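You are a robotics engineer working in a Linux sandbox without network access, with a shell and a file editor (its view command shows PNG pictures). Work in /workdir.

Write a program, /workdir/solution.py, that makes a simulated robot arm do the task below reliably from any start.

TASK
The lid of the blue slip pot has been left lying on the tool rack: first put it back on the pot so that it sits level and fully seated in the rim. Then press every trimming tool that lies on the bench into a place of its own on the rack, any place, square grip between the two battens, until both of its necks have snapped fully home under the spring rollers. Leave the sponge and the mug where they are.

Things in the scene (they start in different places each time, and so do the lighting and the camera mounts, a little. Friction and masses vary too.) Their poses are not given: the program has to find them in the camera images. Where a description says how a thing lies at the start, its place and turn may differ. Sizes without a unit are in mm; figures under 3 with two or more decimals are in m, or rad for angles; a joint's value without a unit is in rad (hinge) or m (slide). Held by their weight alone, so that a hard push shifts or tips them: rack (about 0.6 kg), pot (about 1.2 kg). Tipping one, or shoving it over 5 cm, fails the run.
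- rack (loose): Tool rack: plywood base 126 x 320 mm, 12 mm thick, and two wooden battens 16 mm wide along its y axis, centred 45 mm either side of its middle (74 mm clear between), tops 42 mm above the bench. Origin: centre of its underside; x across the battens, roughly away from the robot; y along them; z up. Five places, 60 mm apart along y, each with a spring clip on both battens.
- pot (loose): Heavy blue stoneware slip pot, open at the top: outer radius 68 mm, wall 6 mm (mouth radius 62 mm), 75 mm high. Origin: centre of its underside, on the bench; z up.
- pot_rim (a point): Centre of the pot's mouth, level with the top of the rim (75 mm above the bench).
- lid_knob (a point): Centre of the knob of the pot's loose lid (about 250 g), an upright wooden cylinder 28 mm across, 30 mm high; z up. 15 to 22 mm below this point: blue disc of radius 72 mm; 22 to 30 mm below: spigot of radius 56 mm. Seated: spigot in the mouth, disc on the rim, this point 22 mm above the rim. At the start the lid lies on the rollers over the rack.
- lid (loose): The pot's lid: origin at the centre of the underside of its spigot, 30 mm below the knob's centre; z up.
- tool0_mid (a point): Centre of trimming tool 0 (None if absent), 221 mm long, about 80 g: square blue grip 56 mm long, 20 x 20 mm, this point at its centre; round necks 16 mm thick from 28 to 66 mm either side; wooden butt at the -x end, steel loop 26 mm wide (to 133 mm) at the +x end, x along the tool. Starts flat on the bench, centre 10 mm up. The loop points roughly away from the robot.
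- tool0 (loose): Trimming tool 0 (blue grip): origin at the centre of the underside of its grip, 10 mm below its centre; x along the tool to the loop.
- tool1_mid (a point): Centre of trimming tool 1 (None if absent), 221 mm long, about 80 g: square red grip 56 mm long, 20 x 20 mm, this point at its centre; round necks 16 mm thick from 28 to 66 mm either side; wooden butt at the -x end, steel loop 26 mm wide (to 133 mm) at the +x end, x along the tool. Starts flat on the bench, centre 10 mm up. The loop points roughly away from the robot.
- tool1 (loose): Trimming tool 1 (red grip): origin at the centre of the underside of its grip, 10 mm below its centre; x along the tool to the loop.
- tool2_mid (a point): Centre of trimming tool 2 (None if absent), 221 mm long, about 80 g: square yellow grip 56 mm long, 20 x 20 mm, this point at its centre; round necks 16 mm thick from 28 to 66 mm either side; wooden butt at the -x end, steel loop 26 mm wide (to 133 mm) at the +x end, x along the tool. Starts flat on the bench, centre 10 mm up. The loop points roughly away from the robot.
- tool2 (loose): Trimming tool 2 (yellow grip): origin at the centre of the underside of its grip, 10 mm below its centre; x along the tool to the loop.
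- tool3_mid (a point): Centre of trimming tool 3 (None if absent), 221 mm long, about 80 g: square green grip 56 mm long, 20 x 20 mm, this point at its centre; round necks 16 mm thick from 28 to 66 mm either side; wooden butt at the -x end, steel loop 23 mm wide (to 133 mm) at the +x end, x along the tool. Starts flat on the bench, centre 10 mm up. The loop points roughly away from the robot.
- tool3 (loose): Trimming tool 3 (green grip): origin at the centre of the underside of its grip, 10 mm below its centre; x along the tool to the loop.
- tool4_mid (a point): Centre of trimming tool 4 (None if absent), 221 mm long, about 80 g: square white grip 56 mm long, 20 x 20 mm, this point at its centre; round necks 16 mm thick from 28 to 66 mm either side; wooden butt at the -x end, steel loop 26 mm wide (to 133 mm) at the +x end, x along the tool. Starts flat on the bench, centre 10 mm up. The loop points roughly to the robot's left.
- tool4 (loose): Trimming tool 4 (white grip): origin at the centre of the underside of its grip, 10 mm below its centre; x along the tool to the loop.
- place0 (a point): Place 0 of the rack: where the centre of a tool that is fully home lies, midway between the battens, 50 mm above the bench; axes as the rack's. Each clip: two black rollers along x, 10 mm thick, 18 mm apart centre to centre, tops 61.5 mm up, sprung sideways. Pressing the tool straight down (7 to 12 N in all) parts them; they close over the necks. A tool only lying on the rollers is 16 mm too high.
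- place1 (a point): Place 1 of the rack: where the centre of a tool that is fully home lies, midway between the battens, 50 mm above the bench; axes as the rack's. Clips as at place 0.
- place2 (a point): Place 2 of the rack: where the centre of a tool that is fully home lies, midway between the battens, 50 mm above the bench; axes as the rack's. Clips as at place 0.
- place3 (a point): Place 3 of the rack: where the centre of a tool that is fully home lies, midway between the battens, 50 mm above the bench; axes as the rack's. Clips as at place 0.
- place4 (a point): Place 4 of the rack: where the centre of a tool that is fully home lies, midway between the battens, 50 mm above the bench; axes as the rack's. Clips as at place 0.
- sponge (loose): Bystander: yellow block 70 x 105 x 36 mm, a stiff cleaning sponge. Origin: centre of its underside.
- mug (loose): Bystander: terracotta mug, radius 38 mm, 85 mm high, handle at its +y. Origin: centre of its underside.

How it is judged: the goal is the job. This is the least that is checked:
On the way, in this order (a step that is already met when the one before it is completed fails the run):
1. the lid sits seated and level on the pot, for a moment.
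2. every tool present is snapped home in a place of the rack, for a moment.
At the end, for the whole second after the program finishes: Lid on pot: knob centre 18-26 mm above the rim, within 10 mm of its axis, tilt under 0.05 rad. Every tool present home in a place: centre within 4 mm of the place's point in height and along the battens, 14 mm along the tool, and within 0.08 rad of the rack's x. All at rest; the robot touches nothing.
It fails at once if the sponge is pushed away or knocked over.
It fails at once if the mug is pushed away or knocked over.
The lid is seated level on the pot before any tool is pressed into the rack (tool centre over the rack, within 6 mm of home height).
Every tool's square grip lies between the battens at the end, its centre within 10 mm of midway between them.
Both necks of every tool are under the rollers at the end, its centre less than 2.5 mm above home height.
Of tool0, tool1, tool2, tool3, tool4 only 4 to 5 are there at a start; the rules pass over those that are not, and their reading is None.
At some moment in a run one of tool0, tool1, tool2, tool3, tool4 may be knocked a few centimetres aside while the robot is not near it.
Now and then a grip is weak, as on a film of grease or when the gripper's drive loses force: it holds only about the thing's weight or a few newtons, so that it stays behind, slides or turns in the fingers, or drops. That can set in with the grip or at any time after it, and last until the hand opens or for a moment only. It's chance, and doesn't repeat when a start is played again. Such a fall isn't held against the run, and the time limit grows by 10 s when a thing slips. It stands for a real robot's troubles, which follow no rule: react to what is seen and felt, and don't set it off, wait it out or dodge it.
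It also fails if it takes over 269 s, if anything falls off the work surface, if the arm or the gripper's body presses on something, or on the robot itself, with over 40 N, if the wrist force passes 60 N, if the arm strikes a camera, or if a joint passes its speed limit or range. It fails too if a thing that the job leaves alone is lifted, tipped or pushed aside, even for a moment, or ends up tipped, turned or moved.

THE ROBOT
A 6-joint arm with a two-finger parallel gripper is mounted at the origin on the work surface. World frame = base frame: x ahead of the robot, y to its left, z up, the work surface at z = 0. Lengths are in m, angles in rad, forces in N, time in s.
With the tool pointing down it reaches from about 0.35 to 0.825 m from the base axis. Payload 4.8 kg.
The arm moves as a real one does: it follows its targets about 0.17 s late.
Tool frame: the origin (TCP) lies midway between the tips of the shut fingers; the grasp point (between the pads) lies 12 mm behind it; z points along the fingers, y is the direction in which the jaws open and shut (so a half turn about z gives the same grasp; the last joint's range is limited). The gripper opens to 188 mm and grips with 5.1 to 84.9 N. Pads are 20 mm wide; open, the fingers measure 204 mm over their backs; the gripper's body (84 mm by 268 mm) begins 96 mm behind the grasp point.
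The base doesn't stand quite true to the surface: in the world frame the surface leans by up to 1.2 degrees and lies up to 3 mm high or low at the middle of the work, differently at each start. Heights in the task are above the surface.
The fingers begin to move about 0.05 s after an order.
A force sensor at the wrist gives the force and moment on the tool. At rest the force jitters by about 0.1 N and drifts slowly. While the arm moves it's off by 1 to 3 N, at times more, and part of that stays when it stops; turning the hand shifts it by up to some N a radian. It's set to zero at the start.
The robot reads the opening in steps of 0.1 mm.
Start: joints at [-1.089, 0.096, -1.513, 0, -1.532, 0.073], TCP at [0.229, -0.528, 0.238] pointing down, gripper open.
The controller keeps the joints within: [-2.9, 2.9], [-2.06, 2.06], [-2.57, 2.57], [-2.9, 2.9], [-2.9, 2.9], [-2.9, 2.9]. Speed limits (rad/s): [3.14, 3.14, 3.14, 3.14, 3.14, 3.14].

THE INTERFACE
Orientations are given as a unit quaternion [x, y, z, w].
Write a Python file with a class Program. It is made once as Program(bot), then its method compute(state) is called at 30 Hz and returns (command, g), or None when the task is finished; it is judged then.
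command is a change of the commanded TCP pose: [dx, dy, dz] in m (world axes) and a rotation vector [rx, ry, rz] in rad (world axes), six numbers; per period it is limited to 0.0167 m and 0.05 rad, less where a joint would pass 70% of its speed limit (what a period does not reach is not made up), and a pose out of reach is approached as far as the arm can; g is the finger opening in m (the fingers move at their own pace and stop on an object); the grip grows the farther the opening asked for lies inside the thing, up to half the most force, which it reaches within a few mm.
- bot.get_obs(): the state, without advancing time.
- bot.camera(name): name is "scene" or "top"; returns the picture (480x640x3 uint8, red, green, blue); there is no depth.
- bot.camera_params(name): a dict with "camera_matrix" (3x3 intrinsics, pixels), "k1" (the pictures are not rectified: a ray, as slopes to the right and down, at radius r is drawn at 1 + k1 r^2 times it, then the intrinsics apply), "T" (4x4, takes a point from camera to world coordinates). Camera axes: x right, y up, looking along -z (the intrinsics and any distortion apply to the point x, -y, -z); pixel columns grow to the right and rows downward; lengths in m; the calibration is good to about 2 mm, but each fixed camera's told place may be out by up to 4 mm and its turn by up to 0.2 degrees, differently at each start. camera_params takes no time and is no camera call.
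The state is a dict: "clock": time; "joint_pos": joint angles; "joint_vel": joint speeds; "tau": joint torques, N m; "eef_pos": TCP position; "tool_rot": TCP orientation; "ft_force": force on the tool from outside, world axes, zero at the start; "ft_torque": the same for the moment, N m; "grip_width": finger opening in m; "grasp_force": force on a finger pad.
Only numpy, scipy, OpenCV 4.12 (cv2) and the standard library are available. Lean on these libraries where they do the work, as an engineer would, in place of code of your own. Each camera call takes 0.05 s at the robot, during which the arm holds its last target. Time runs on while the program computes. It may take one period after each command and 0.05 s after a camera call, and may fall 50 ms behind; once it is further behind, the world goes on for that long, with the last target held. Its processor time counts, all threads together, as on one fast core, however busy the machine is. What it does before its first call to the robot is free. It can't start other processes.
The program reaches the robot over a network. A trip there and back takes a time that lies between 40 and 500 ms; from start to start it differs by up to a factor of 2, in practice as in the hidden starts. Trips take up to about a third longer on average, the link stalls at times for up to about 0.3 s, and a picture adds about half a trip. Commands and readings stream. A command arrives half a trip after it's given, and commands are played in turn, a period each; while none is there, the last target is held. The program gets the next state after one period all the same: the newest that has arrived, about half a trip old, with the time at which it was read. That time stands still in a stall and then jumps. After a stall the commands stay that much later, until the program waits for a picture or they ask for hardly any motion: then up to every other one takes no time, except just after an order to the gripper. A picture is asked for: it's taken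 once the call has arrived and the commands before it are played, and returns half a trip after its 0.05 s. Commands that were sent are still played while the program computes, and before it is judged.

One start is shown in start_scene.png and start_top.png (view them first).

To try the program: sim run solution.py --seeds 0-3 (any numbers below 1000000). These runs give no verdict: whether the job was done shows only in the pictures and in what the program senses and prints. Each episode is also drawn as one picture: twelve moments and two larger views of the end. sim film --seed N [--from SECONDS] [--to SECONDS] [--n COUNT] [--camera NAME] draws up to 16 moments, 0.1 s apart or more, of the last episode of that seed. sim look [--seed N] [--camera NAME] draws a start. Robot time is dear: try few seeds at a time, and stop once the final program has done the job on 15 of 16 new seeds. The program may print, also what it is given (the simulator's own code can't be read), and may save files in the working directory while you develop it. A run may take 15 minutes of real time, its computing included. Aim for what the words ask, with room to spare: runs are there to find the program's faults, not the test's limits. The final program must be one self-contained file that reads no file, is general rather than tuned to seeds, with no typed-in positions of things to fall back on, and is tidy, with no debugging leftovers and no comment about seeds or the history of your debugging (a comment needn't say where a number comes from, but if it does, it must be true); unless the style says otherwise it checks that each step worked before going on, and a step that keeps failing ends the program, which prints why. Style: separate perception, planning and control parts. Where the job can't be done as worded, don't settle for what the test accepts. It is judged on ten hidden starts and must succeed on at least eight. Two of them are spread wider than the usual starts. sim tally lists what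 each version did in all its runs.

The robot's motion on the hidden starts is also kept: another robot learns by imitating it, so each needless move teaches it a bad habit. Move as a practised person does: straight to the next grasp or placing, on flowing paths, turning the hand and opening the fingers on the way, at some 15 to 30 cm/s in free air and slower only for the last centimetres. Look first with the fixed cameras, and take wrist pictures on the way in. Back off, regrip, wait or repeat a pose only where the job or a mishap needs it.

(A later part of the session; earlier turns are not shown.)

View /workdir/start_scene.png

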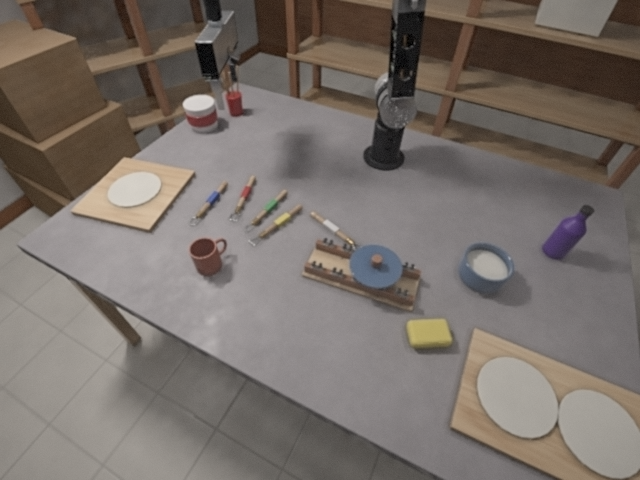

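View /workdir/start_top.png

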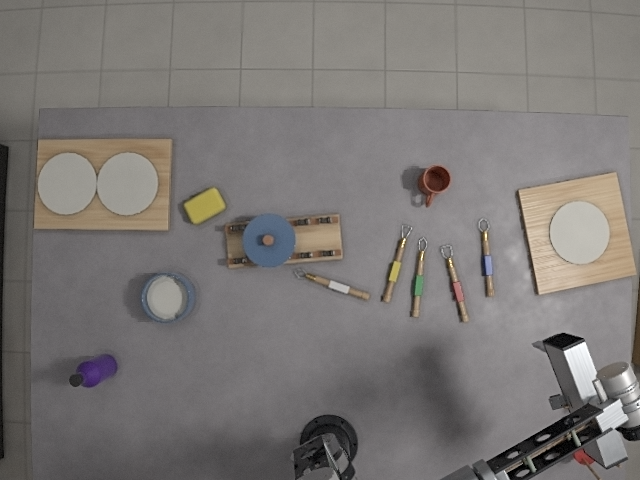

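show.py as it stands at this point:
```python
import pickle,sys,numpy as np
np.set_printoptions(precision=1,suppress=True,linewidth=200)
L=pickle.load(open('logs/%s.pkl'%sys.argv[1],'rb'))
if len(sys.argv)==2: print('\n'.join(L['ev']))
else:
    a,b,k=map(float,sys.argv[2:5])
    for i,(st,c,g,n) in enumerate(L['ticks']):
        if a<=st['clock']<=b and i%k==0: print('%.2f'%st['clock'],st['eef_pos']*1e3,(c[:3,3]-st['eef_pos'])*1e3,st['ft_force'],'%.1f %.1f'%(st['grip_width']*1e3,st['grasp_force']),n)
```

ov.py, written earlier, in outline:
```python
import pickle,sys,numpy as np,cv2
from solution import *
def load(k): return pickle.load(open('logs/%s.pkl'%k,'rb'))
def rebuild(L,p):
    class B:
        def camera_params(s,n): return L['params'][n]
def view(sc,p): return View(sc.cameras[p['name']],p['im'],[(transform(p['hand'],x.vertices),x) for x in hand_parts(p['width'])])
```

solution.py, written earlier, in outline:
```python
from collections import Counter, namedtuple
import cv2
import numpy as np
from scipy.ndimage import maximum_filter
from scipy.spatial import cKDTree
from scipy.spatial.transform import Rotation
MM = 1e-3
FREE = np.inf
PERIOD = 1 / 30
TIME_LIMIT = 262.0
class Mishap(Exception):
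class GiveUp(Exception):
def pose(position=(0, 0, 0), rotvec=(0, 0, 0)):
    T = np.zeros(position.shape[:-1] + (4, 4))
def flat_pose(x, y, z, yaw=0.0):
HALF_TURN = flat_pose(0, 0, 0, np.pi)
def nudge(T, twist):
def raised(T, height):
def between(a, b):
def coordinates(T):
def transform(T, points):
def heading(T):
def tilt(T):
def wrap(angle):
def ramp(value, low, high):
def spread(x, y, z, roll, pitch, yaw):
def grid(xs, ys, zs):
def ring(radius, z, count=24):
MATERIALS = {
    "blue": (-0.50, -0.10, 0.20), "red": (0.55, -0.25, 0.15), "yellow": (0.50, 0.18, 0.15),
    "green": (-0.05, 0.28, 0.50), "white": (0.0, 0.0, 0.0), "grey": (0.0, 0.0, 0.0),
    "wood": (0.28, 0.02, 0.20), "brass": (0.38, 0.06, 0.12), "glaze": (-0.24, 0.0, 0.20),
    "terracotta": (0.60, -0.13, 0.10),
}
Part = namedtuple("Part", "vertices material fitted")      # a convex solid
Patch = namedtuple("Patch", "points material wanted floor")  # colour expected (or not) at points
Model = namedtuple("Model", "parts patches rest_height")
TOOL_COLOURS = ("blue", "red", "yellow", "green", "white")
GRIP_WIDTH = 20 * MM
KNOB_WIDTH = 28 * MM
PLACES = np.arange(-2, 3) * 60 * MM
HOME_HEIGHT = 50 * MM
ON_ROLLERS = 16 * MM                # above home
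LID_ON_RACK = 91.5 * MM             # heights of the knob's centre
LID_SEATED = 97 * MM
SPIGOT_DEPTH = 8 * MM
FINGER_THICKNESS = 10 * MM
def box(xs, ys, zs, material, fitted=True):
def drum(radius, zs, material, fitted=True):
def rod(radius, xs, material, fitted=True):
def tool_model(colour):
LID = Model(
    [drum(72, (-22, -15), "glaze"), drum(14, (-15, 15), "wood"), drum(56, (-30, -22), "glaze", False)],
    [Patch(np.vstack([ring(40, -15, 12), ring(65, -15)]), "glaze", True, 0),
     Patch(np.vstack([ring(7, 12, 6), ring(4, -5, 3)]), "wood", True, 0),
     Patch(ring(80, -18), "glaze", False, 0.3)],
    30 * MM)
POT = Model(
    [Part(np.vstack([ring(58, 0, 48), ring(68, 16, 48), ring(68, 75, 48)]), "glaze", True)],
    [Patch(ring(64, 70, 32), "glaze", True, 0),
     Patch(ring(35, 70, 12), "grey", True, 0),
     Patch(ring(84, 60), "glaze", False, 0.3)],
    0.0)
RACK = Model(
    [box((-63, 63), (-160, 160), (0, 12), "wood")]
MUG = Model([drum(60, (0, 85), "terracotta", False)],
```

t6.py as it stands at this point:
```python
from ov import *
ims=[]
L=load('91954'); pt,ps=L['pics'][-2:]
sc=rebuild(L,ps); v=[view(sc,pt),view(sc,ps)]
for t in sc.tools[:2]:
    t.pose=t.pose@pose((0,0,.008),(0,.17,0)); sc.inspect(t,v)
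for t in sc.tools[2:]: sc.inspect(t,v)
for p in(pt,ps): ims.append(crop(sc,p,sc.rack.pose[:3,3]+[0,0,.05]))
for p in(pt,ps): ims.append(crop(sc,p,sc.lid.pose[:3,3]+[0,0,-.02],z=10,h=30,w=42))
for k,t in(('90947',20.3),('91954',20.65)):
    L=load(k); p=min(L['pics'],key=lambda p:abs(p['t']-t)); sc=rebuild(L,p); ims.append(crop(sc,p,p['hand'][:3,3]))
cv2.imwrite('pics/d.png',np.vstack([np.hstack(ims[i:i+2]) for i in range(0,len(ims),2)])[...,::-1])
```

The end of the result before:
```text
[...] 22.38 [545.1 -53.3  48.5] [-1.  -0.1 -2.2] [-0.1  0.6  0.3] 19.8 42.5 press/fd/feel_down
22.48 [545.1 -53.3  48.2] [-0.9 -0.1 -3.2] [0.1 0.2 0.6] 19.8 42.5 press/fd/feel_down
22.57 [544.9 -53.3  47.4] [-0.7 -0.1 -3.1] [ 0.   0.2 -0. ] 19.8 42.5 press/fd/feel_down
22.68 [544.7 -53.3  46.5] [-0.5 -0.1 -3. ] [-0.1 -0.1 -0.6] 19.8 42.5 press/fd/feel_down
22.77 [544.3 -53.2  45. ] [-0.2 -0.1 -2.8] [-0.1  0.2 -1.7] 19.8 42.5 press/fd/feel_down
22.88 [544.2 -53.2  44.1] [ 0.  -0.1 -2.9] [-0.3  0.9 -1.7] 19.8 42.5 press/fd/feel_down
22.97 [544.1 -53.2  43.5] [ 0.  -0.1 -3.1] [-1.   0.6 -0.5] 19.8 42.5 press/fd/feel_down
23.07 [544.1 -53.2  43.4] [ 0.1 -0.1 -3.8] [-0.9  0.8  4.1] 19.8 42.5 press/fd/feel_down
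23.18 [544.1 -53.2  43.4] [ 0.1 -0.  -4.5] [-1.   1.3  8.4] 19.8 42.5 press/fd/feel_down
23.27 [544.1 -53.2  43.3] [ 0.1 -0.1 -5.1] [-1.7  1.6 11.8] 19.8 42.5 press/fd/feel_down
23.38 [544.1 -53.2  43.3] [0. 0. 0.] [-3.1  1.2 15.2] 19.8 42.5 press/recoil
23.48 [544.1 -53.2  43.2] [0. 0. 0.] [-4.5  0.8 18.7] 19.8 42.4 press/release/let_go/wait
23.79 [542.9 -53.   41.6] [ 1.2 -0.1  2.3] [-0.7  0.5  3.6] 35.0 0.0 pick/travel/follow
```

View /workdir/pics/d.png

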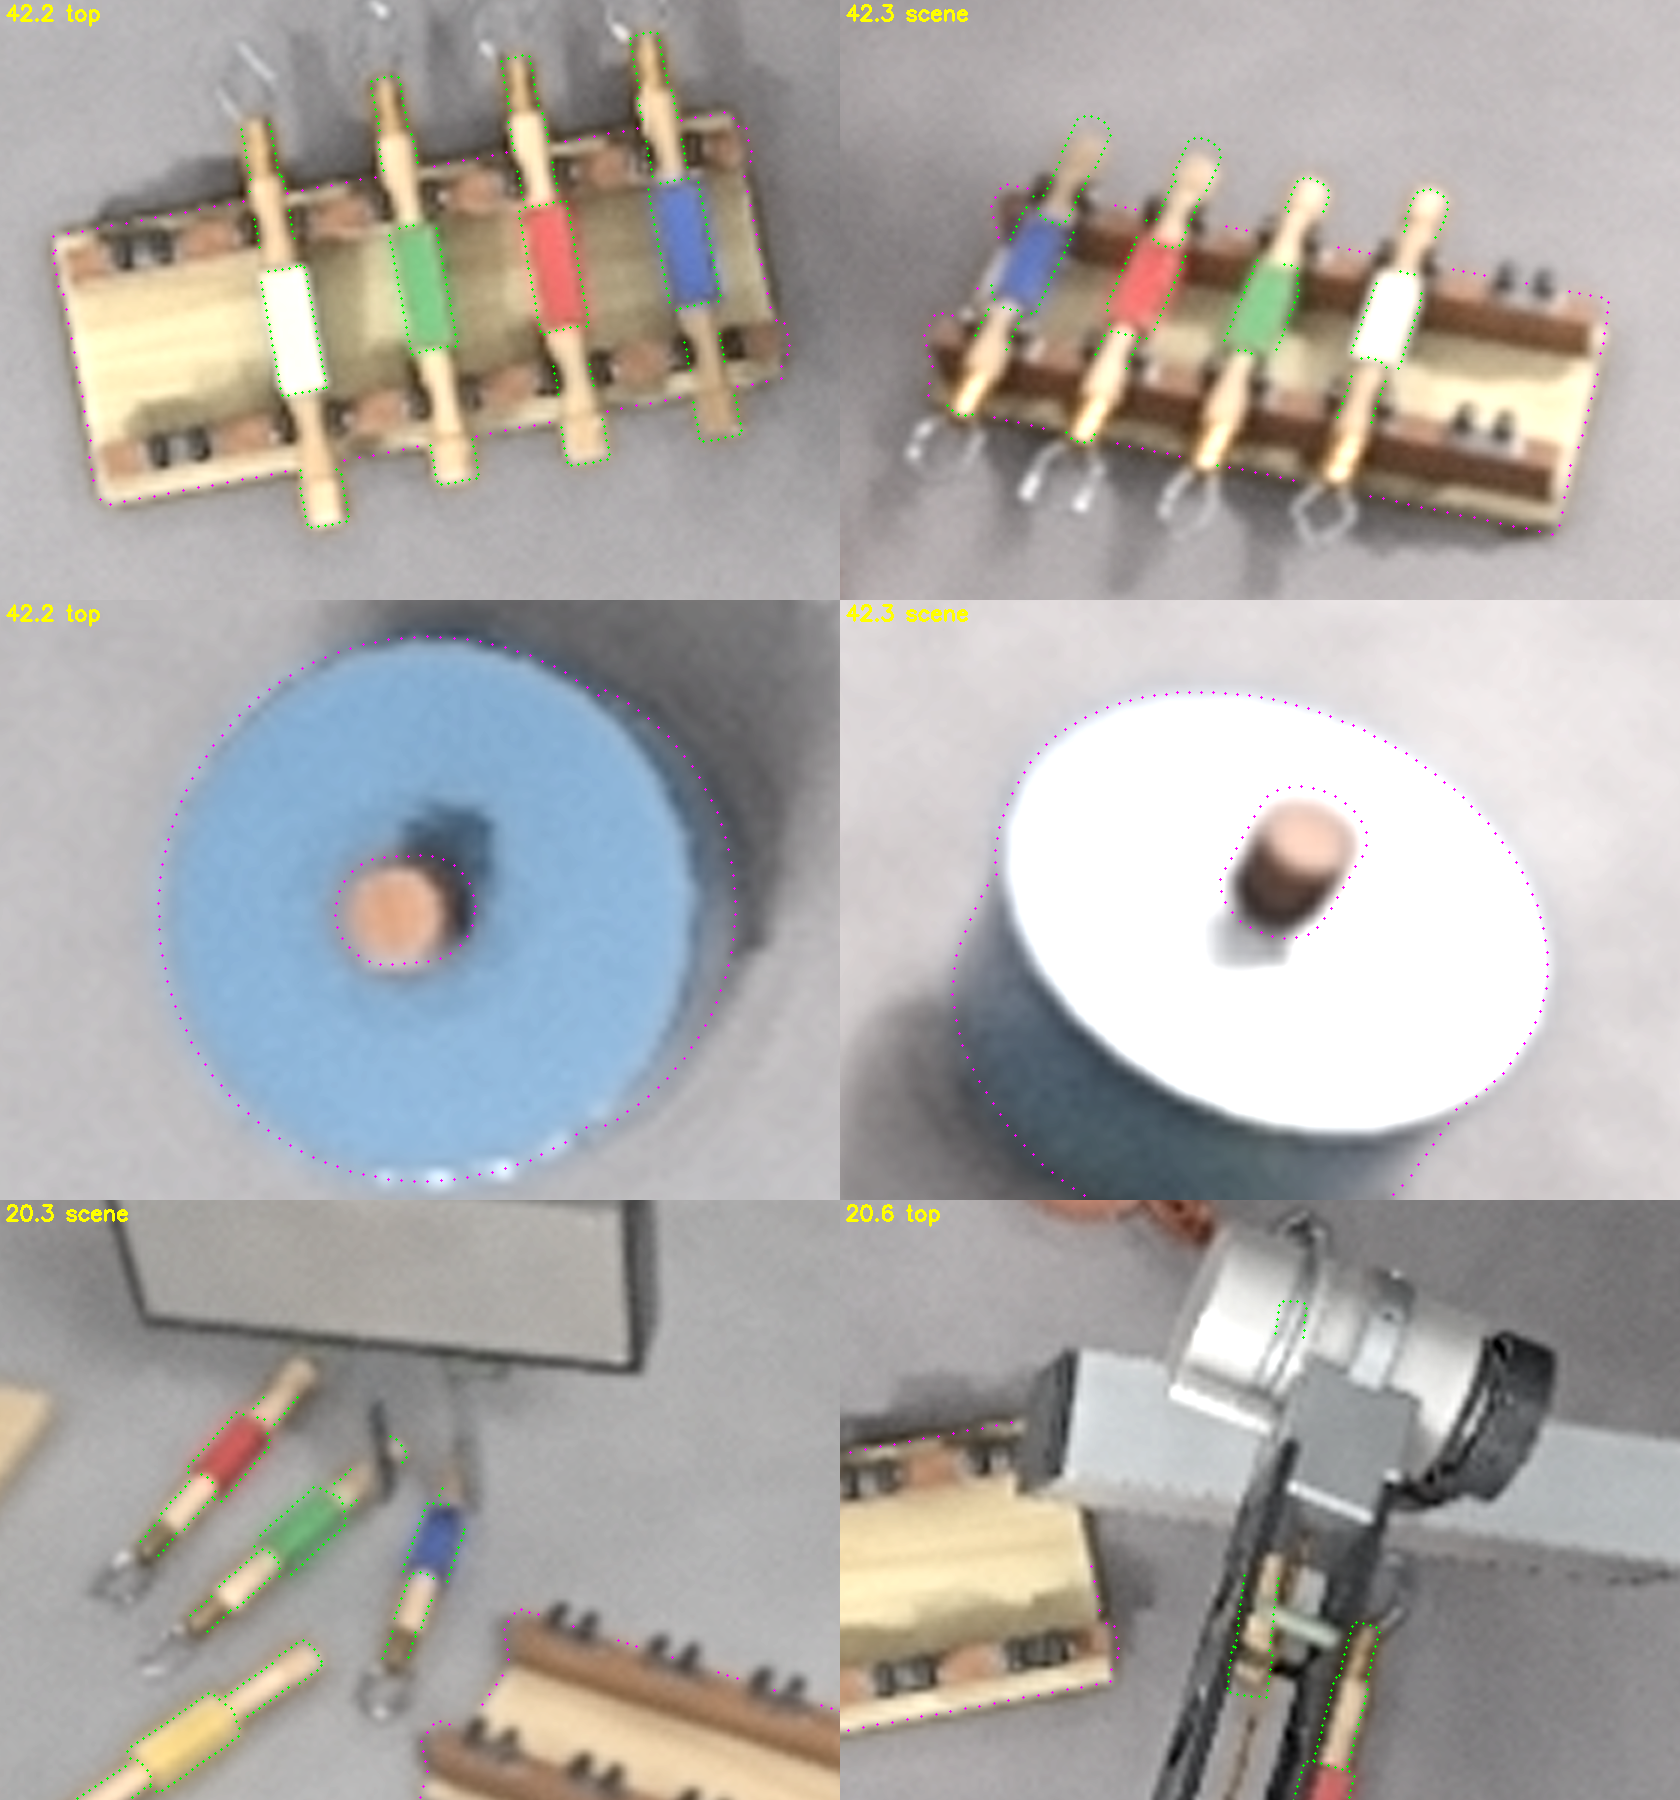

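```bash
cd /workdir; python3 show.py 91954 | grep 'fit .*tool' | head -24; cat > t7.py <<'E'
from ov import *
import solution as S
np.set_printoptions(precision=1,suppress=True,linewidth=220)
L=load('91954'); pt,ps=L['pics'][-2:]
sc=rebuild(L,ps); v=[view(sc,pt),view(sc,ps)]
for b in sc.filter.bodies[:2]: print(b.name,coordinates(between(np.array(L['params'][b.name]['T']),b.pose))*1e3)
print(coordinates(sc.bench.pose)*1e3, coordinates(sc.rack.pose)*1e3)
t=sc.tools[1]; T=t.pose
t.pose=t.pose@pose((0,0,.008),(0,.17,0))
for i in range(4):
    sc.refit(t,v,spread(5,2,10,0,.15,.02),reach=4,rounds=1); print(coordinates(between(T,t.pose))*1e3)
oth=[o for o in sc.things if o is not t]
pts,at,n,ch=v[1].outline(t,oth); off,tr=v[1].edge_offsets(at,n,ch,4)
print(np.c_[pts*1e3,n,off,tr])
ims=[]
for tt in(20.3,20.65,24.6,28.25,31.9,36.0):
    p=min((p for p in L['pics'] if p['name']=='top'),key=lambda p:abs(p['t']-tt)); s2=rebuild(L,p); print(p['t'],coordinates(p['hand'])*1e3)
for tt in(17,24.6,31.9,40.3):
    p=min((p for p in L['pics'] if p['name']=='top'),key=lambda p:abs(p['t']-tt)); s2=rebuild(L,p); ims.append(crop(s2,p,p['hand'][:3,3]))
cv2.imwrite('pics/d.png',np.vstack([np.hstack(ims[i:i+2]) for i in range(0,len(ims),2)])[...,::-1])
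E
python3 t7.py;  python3 show.py 91954 20 25 4 | cut -c1-95
```

View /workdir/pics/d.png

```text
0.23 fit blue tool ['top', 'scene'] -> 0.93 [ 2.2 -5.1  1.5 -3.1  2.9 -4.9] (19 ms)
0.23 fit red tool ['top', 'scene'] -> 0.97 [ 1.8 -5.   0.1 -1.3  0.9 22.9] (28 ms)
0.23 fit yellow tool ['top', 'scene'] -> 0.12 [ 9.6  1.3 -0.1 -0.5  0.6  6.9] (23 ms)
0.23 fit green tool ['top', 'scene'] -> 0.94 [ 1.5 -6.1 -0.4 -0.1  1.3 -8. ] (19 ms)
0.23 fit white tool ['top', 'scene'] -> 0.87 [-3.5  1.2  0.2  1.1 -0.7  9.1] (23 ms)
9.71 fit blue tool ['top'] -> 0.91 [-0.3  0.1 -0.  -0.2  0.1 -2.5] (15 ms)
9.71 fit red tool ['top'] -> 0.92 [ 0.2  0.  -0.  -0.7  0.2 -0.7] (20 ms)
9.71 fit green tool ['top'] -> 0.87 [-0.1 -0.2 -0.2 -0.3  0.2  0.1] (19 ms)
9.71 fit white tool ['top'] -> 0.99 [-0.3 -0.4 -0.  -0.4 -0.   0.1] (17 ms)
12.03 fit white tool ['scene'] -> 0.64 [-0.2 -0.  -0.   0.   0.  16.8] (12 ms)
16.98 fit blue tool ['top'] -> 0.87 [-0.3  0.2 -0.2  0.   0.   0.9] (11 ms)
16.98 fit red tool ['top'] -> 0.96 [-0.2 -0.1 -0.  -0.7  0.2 -2.9] (14 ms)
16.98 fit green tool ['top'] -> 0.92 [-0.2 -0.1 -0.  -0.5 -0.2  0.6] (10 ms)
19.09 fit green tool ['scene'] -> 0.91 [ -6.8   0.7   0.   -0.1   0.1 -10. ] (11 ms)
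20.65 fit white tool ['top', 'scene'] -> 0.96 [ -0.9  -0.8  -0.3   0.5 -38.9  -2.2] (39 ms)
24.62 fit blue tool ['top'] -> 0.87 [-0.2  0.2 -0.1 -0.   0.2  1.2] (11 ms)
24.62 fit red tool ['top'] -> 0.95 [ 0.1  0.   0.  -0.7  0.2 -1.7] (11 ms)
26.60 fit red tool ['scene'] -> 0.85 [-5.8 -0.4 -0.  -0.1  0.  -4.7] (11 ms)
28.25 fit green tool ['top', 'scene'] -> 0.99 [ 5.7 -1.1 -1.1 -0.5 -3.3 -7.2] (41 ms)
31.94 fit blue tool ['top'] -> 0.89 [-0.   0.2  0.1 -0.3  0.1 -2. ] (8 ms)
34.42 fit blue tool ['scene'] -> 0.84 [-5.  -0.9 -0.1  0.2 -0.5  7.3] (8 ms)
35.99 fit red tool ['top', 'scene'] -> 0.99 [  4.9  -0.9  -0.7  -0.5 -16.3  -5.8] (43 ms)
42.33 fit blue tool ['top', 'scene'] -> 0.99 [  4.3  -1.4  -0.4  -0.5 -16.4   3.8] (47 ms)
42.33 fit red tool ['top', 'scene'] -> 0.99 [  4.9  -1.4  -1.5  -0.6 -15.7  -1.1] (44 ms)
top [ 2.7  0.5  1.2  0.1 -3.9  1.5]
scene [-0.8  1.9  1.   0.4 -0.3 -1. ]
[550.   -0.   -1.9   0.3   9.3   0. ] [563.7 -60.4  -2.2   1.4   9.7 164.9]
[ 4.1  0.2  8.4 -0.9 26.3 -6.4]
[  4.1   0.2   9.   -1.4  31.1 -11.6]
[  4.    0.2   8.5  -1.8  36.6 -12.3]
[  3.7   0.2   8.7  -2.2  37.3 -13.1]
[[-26.2  10.  -10.    0.9   0.4  -0.8   1. ]
 [-21.9  10.  -10.    0.9   0.4   0.4   1. ]
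 [-17.6  10.  -10.    0.9   0.4   0.1   1. ]
 [-13.3  10.  -10.    0.9   0.4   0.2   1. ]
 [ -9.   10.  -10.    0.9   0.4  -0.2   1. ]
 [ -4.7  10.  -10.    0.9   0.4   0.4   1. ]
 [ -0.4  10.  -10.    0.9   0.4   0.    1. ]
 [  3.9  10.  -10.    0.9   0.4   0.4   1. ]
 [  8.2  10.  -10.    0.9   0.4  -0.1   1. ]
 [ 12.5  10.  -10.    0.9   0.4  -0.5   1. ]
 [ 16.8  10.  -10.    0.9   0.4  -0.8   1. ]
 [ 21.1  10.  -10.    0.9   0.4  -0.5   1. ]
 [ 28.    8.5 -10.   -0.2   1.   -1.5   1. ]
 [ 28.    4.9 -10.   -0.2   1.   -1.6   1. ]
 [ 28.    1.3 -10.   -0.2   1.   -1.1   1. ]
 [ 28.   -2.3 -10.   -0.2   1.   -1.4   1. ]
 [ 28.   -5.9 -10.   -0.2   1.   -1.3   1. ]
 [ 28.   -9.5 -10.   -0.2   1.   -0.8   1. ]
 [ 28.  -10.   -5.2  -1.    0.2  -0.1   1. ]
 [ 28.  -10.    0.4  -1.    0.2  -0.9   1. ]
 [ 28.  -10.    5.9  -1.    0.2  -0.5   1. ]
 [ 26.9 -10.   10.   -0.9  -0.4  -0.4   1. ]
 [ 22.6 -10.   10.   -0.9  -0.4  -0.4   1. ]
 [ 18.3 -10.   10.   -0.9  -0.4  -0.6   1. ]
 [ 14.1 -10.   10.   -0.9  -0.4  -0.5   1. ]
 [  9.8 -10.   10.   -0.9  -0.4  -0.6   1. ]
 [  5.5 -10.   10.   -0.9  -0.4  -0.3   1. ]
 [  1.3 -10.   10.   -0.9  -0.4  -0.5   1. ]
 [ -3.  -10.   10.   -0.9  -0.4  -0.7   1. ]
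 [ -7.3 -10.   10.   -0.9  -0.4  -0.6   1. ]
 [-11.6 -10.   10.   -0.9  -0.4  -0.6   1. ]
 [-15.8 -10.   10.   -0.9  -0.4  -1.1   1. ]
 [-28.   -9.4  10.    0.2  -1.   -1.9   0. ]
 [-59.2   6.9  -4.    0.9   0.4   0.1   1. ]
 [-54.7   6.9  -4.    0.9   0.4  -0.3   1. ]
 [-50.2   6.9  -4.    0.9   0.4  -0.1   1. ]
 [-45.6   6.9  -4.    0.9   0.4  -0.5   1. ]
 [-41.1   6.9  -4.    0.9   0.4  -0.2   1. ]
 [-36.6   6.9  -4.    0.9   0.4  -0.1   1. ]
 [-32.    6.9  -4.    0.9   0.4   0.3   1. ]
 [-28.    6.5  -4.4   0.5   0.9  -0.4   1. ]
 [-28.    2.8  -7.3  -0.    1.   -0.2   1. ]
 [-28.   -1.   -7.7  -0.4   0.9  -0.4   1. ]
 [-28.   -4.4  -6.6  -0.6   0.8  -0.5   1. ]
 [-28.   -7.   -3.8  -0.9   0.5  -0.7   1. ]
 [-34.7  -6.9   4.   -0.9  -0.4  -0.6   1. ]
 [-39.2  -6.9   4.   -0.9  -0.4  -0.4   1. ]
 [-43.7  -6.9   4.   -0.9  -0.4  -0.4   1. ]
 [-48.2  -6.9   4.   -0.9  -0.4  -0.3   1. ]
 [-52.8  -6.9   4.   -0.9  -0.4  -0.7   1. ]
 [-57.3  -6.9   4.   -0.9  -0.4  -0.5   1. ]
 [ 35.1   6.9  -4.    0.9   0.4  -0.9   1. ]
 [ 39.2   6.9  -4.    0.9   0.4  -0.7   1. ]
 [ 43.2   6.9  -4.    0.9   0.4  -0.9   1. ]
 [ 47.3   6.9  -4.    0.9   0.4  -0.4   1. ]
 [ 51.4   6.9  -4.    0.9   0.4  -0.1   1. ]
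 [ 53.2  -6.9   4.   -0.9  -0.4  -0.5   1. ]
 [ 49.1  -6.9   4.   -0.9  -0.4  -0.6   1. ]
 [ 45.1  -6.9   4.   -0.9  -0.4  -0.4   1. ]
 [ 41.   -6.9   4.   -0.9  -0.4  -0.1   1. ]
 [-88.    8.9  -2.4   1.    0.3  -0.    0.6]
 [-85.3   8.2  -4.8   0.9   0.4  -0.1   1. ]
 [-80.6   8.2  -4.8   0.9   0.4   0.2   1. ]
 [-75.9   8.2  -4.8   0.9   0.4   0.4   1. ]
 [-71.2   8.2  -4.8   0.9   0.4   0.9   1. ]
 [-67.    7.9  -5.1   0.5   0.9   0.7   1. ]
 [-67.   -8.7  -3.2  -0.9   0.4   0.    1. ]
 [-67.   -9.    1.8  -1.   -0.3  -0.9   1. ]
 [-69.2  -8.2   4.8  -0.9  -0.4  -0.9   1. ]
 [-73.9  -8.2   4.8  -0.9  -0.4  -0.6   1. ]
 [-78.6  -8.2   4.8  -0.9  -0.4  -1.    1. ]
 [-83.2  -8.2   4.8  -0.9  -0.4  -1.4   0.9]
 [-87.9  -8.2   4.8  -0.9  -0.4  -2.    0. ]
 [-88.   -4.6   8.3   0.   -1.   -2.    0. ]
 [-88.   -0.6   9.3   0.   -1.   -2.    0. ]
 [-88.    3.    8.7   0.4  -0.9  -2.    0. ]
 [-88.    6.1   6.9   0.6  -0.8  -2.    0. ]
 [-88.    8.5   3.7   0.9  -0.4  -2.    0. ]
 [ 95.9   5.6  -3.3   0.9   0.4   0.2   1. ]
 [ 96.    2.   -6.   -0.1   1.   -0.    1. ]
 [ 96.   -1.5  -6.1  -0.3   0.9  -0.    1. ]
 [ 96.   -4.4  -4.5  -0.6   0.8  -0.    1. ]
 [ 96.   -6.2  -1.   -0.9   0.5  -0.2   1. ]]
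20.65 [ 608.4 -303.2    6.1   -1.9    7.7 -153.3]
20.65 [ 608.4 -303.2    6.1   -1.9    7.7 -153.3]
24.625 [568.  -60.9  42.8  -0.7   2.3 161.2]
28.25 [ 453.9 -318.8    7.2   -3.1    7.8 -297.2]
31.9417 [ 577.6 -119.9   41.8    0.     2.9  163.1]
35.9917 [ 405.2 -516.8    7.2   -2.5    8.  -247. ]
20.12 [ 609.4 -303.6   35.5] [ -1.9   0.5 -21.1] [-0.4  1.3 -1.1] 43.8 0.0 pick/slide/follow
20.26 [ 609.5 -303.7   27.1] [ -2.    0.5 -20.7] [ 0.5  1.5 -1.4] 43.8 0.0 pick/slide/follow
20.39 [ 608.7 -303.3   15.4] [ -1.3   0.2 -10.1] [ 0.3  0.6 -1.6] 43.8 0.0 pick/arrive/wait_unt
20.52 [ 608.2 -303.1    7.9] [-0.8 -0.  -2.7] [ 0.1  1.1 -1.7] 43.8 0.0 pick/wait_until
20.88 [ 608.3 -303.6    5.7] [-0.9  0.5  3.8] [0.  0.9 0.1] 19.8 42.4 press/travel/follow
21.02 [ 608.3 -303.6    5.7] [-0.9  0.5 23. ] [0.1 0.9 0.3] 19.8 42.4 press/travel/follow
21.15 [ 604.8 -302.2    7.2] [ 2.6 -0.9 45. ] [-0.1  0.9 -6. ] 19.8 42.4 press/travel/follow
21.28 [ 604.5 -302.1   26.3] [ 2.7 -0.  49.4] [ 0.6  1.  -3.6] 19.8 42.4 press/travel/follow
21.42 [ 608.9 -303.9   51.4] [-3.6 13.2 47.2] [ 0.4  1.2 -1.6] 19.8 42.4 press/travel/follow
21.55 [ 607.3 -303.1   75.7] [-6.9 40.8 34.6] [-0.8 -0.  -1.8] 19.8 42.4 press/travel/follow
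21.68 [ 606.2 -290.7   99.4] [-12.   64.1  11.6] [ 0.9 -0.6 -0.1] 19.8 42.4 press/travel/follow
21.82 [ 603.7 -263.2  112. ] [-15.8  72.7  -1.1] [ 0.2  0.5 -0.5] 19.8 42.4 press/travel/follow
21.95 [ 596.3 -228.1  114.6] [-14.6  73.6  -3.7] [ 0.4  1.2 -2.3] 19.8 42.4 press/travel/follow
22.08 [ 589.6 -192.   115.2] [-14.2  73.5  -4.2] [ 0.8  0.8 -2.2] 19.8 42.4 press/travel/follow
22.22 [ 583.6 -155.8  115.3] [-14.   71.1  -8.1] [ 1.3  1.3 -1.5] 19.8 42.4 press/travel/follow
22.35 [ 577.7 -119.9  115.1] [-11.5  55.5 -26.6] [-0.9  0.1 -0.9] 19.8 42.4 press/travel/follow
22.48 [571.7 -85.2 109.2] [ -6.4  25.2 -39.4] [-0.3 -0.2 -0. ] 19.8 42.4 press/travel/follow
22.62 [568.1 -65.4  91.3] [ -2.8   5.5 -25.2] [ 0.4  1.6 -3.1] 19.8 42.4 press/travel/follow
22.75 [567.  -60.6  76.3] [ -1.7   0.6 -10.3] [ 0.6  1.3 -3.2] 19.8 42.4 press/fd/feel_down
22.88 [566.4 -60.3  69.7] [-1.1  0.4 -5.4] [ 0.2  1.4 -2.1] 19.8 42.4 press/fd/feel_down
23.02 [566.4 -60.3  67.5] [-1.1  0.4 -6. ] [ 0.   1.4 -1.6] 19.8 42.4 press/fd/feel_down
23.14 [566.2 -60.3  64.8] [-0.9  0.4 -5.8] [-0.1  1.2 -2.2] 19.8 42.4 press/fd/feel_down
23.28 [566.  -60.3  61.6] [-0.8  0.3 -5.8] [-0.2  1.6 -1.1] 19.8 42.4 press/fd/feel_down
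23.42 [566.4 -60.3  59.5] [-1.2  0.3 -5.9] [-0.3  1.8  2.3] 19.8 42.4 press/fd/feel_down
23.55 [566.7 -60.3  56.8] [-1.5  0.4 -5.8] [-0.   1.9  2.8] 19.8 42.4 press/fd/feel_down
23.68 [566.5 -60.4  54. ] [-1.3  0.4 -5.8] [0.2 1.8 1.7] 19.8 42.4 press/fd/feel_down
23.82 [566.1 -60.3  50.4] [-1.   0.4 -4.9] [ 0.4  1.1 -0.9] 19.8 42.4 press/fd/feel_down
23.95 [565.7 -60.3  47. ] [-0.5  0.4 -2.6] [ 0.3  2.2 -2.9] 19.8 42.4 press/fd/feel_down
24.08 [565.5 -60.3  45.8] [-0.4  0.4 -3.3] [-0.   2.3  0.8] 19.8 42.4 press/fd/feel_down
24.22 [565.5 -60.4  45.7] [-0.4  0.4 -4.6] [-3.2  3.5  9.6] 19.8 42.4 press/fd/feel_down
24.35 [565.5 -60.3  45.6] [0. 0. 0.] [-5.3  3.8 16.2] 19.8 42.4 press/recoil
24.48 [565.5 -60.4  45.6] [-0.   0.   0.1] [-7.1  4.5 21.4] 19.8 42.4 press/release/wait_open/w
24.82 [566.  -61.5  43.9] [-0.5  1.1  5.9] [ 0.1  1.1 -0.3] 37.9 0.0 pick/travel/follow
24.96 [566.5 -61.4  43.7] [-0.9  1.1 24.5] [ 0.9  1.2 -2.2] 38.0 0.0 pick/travel/follow
```

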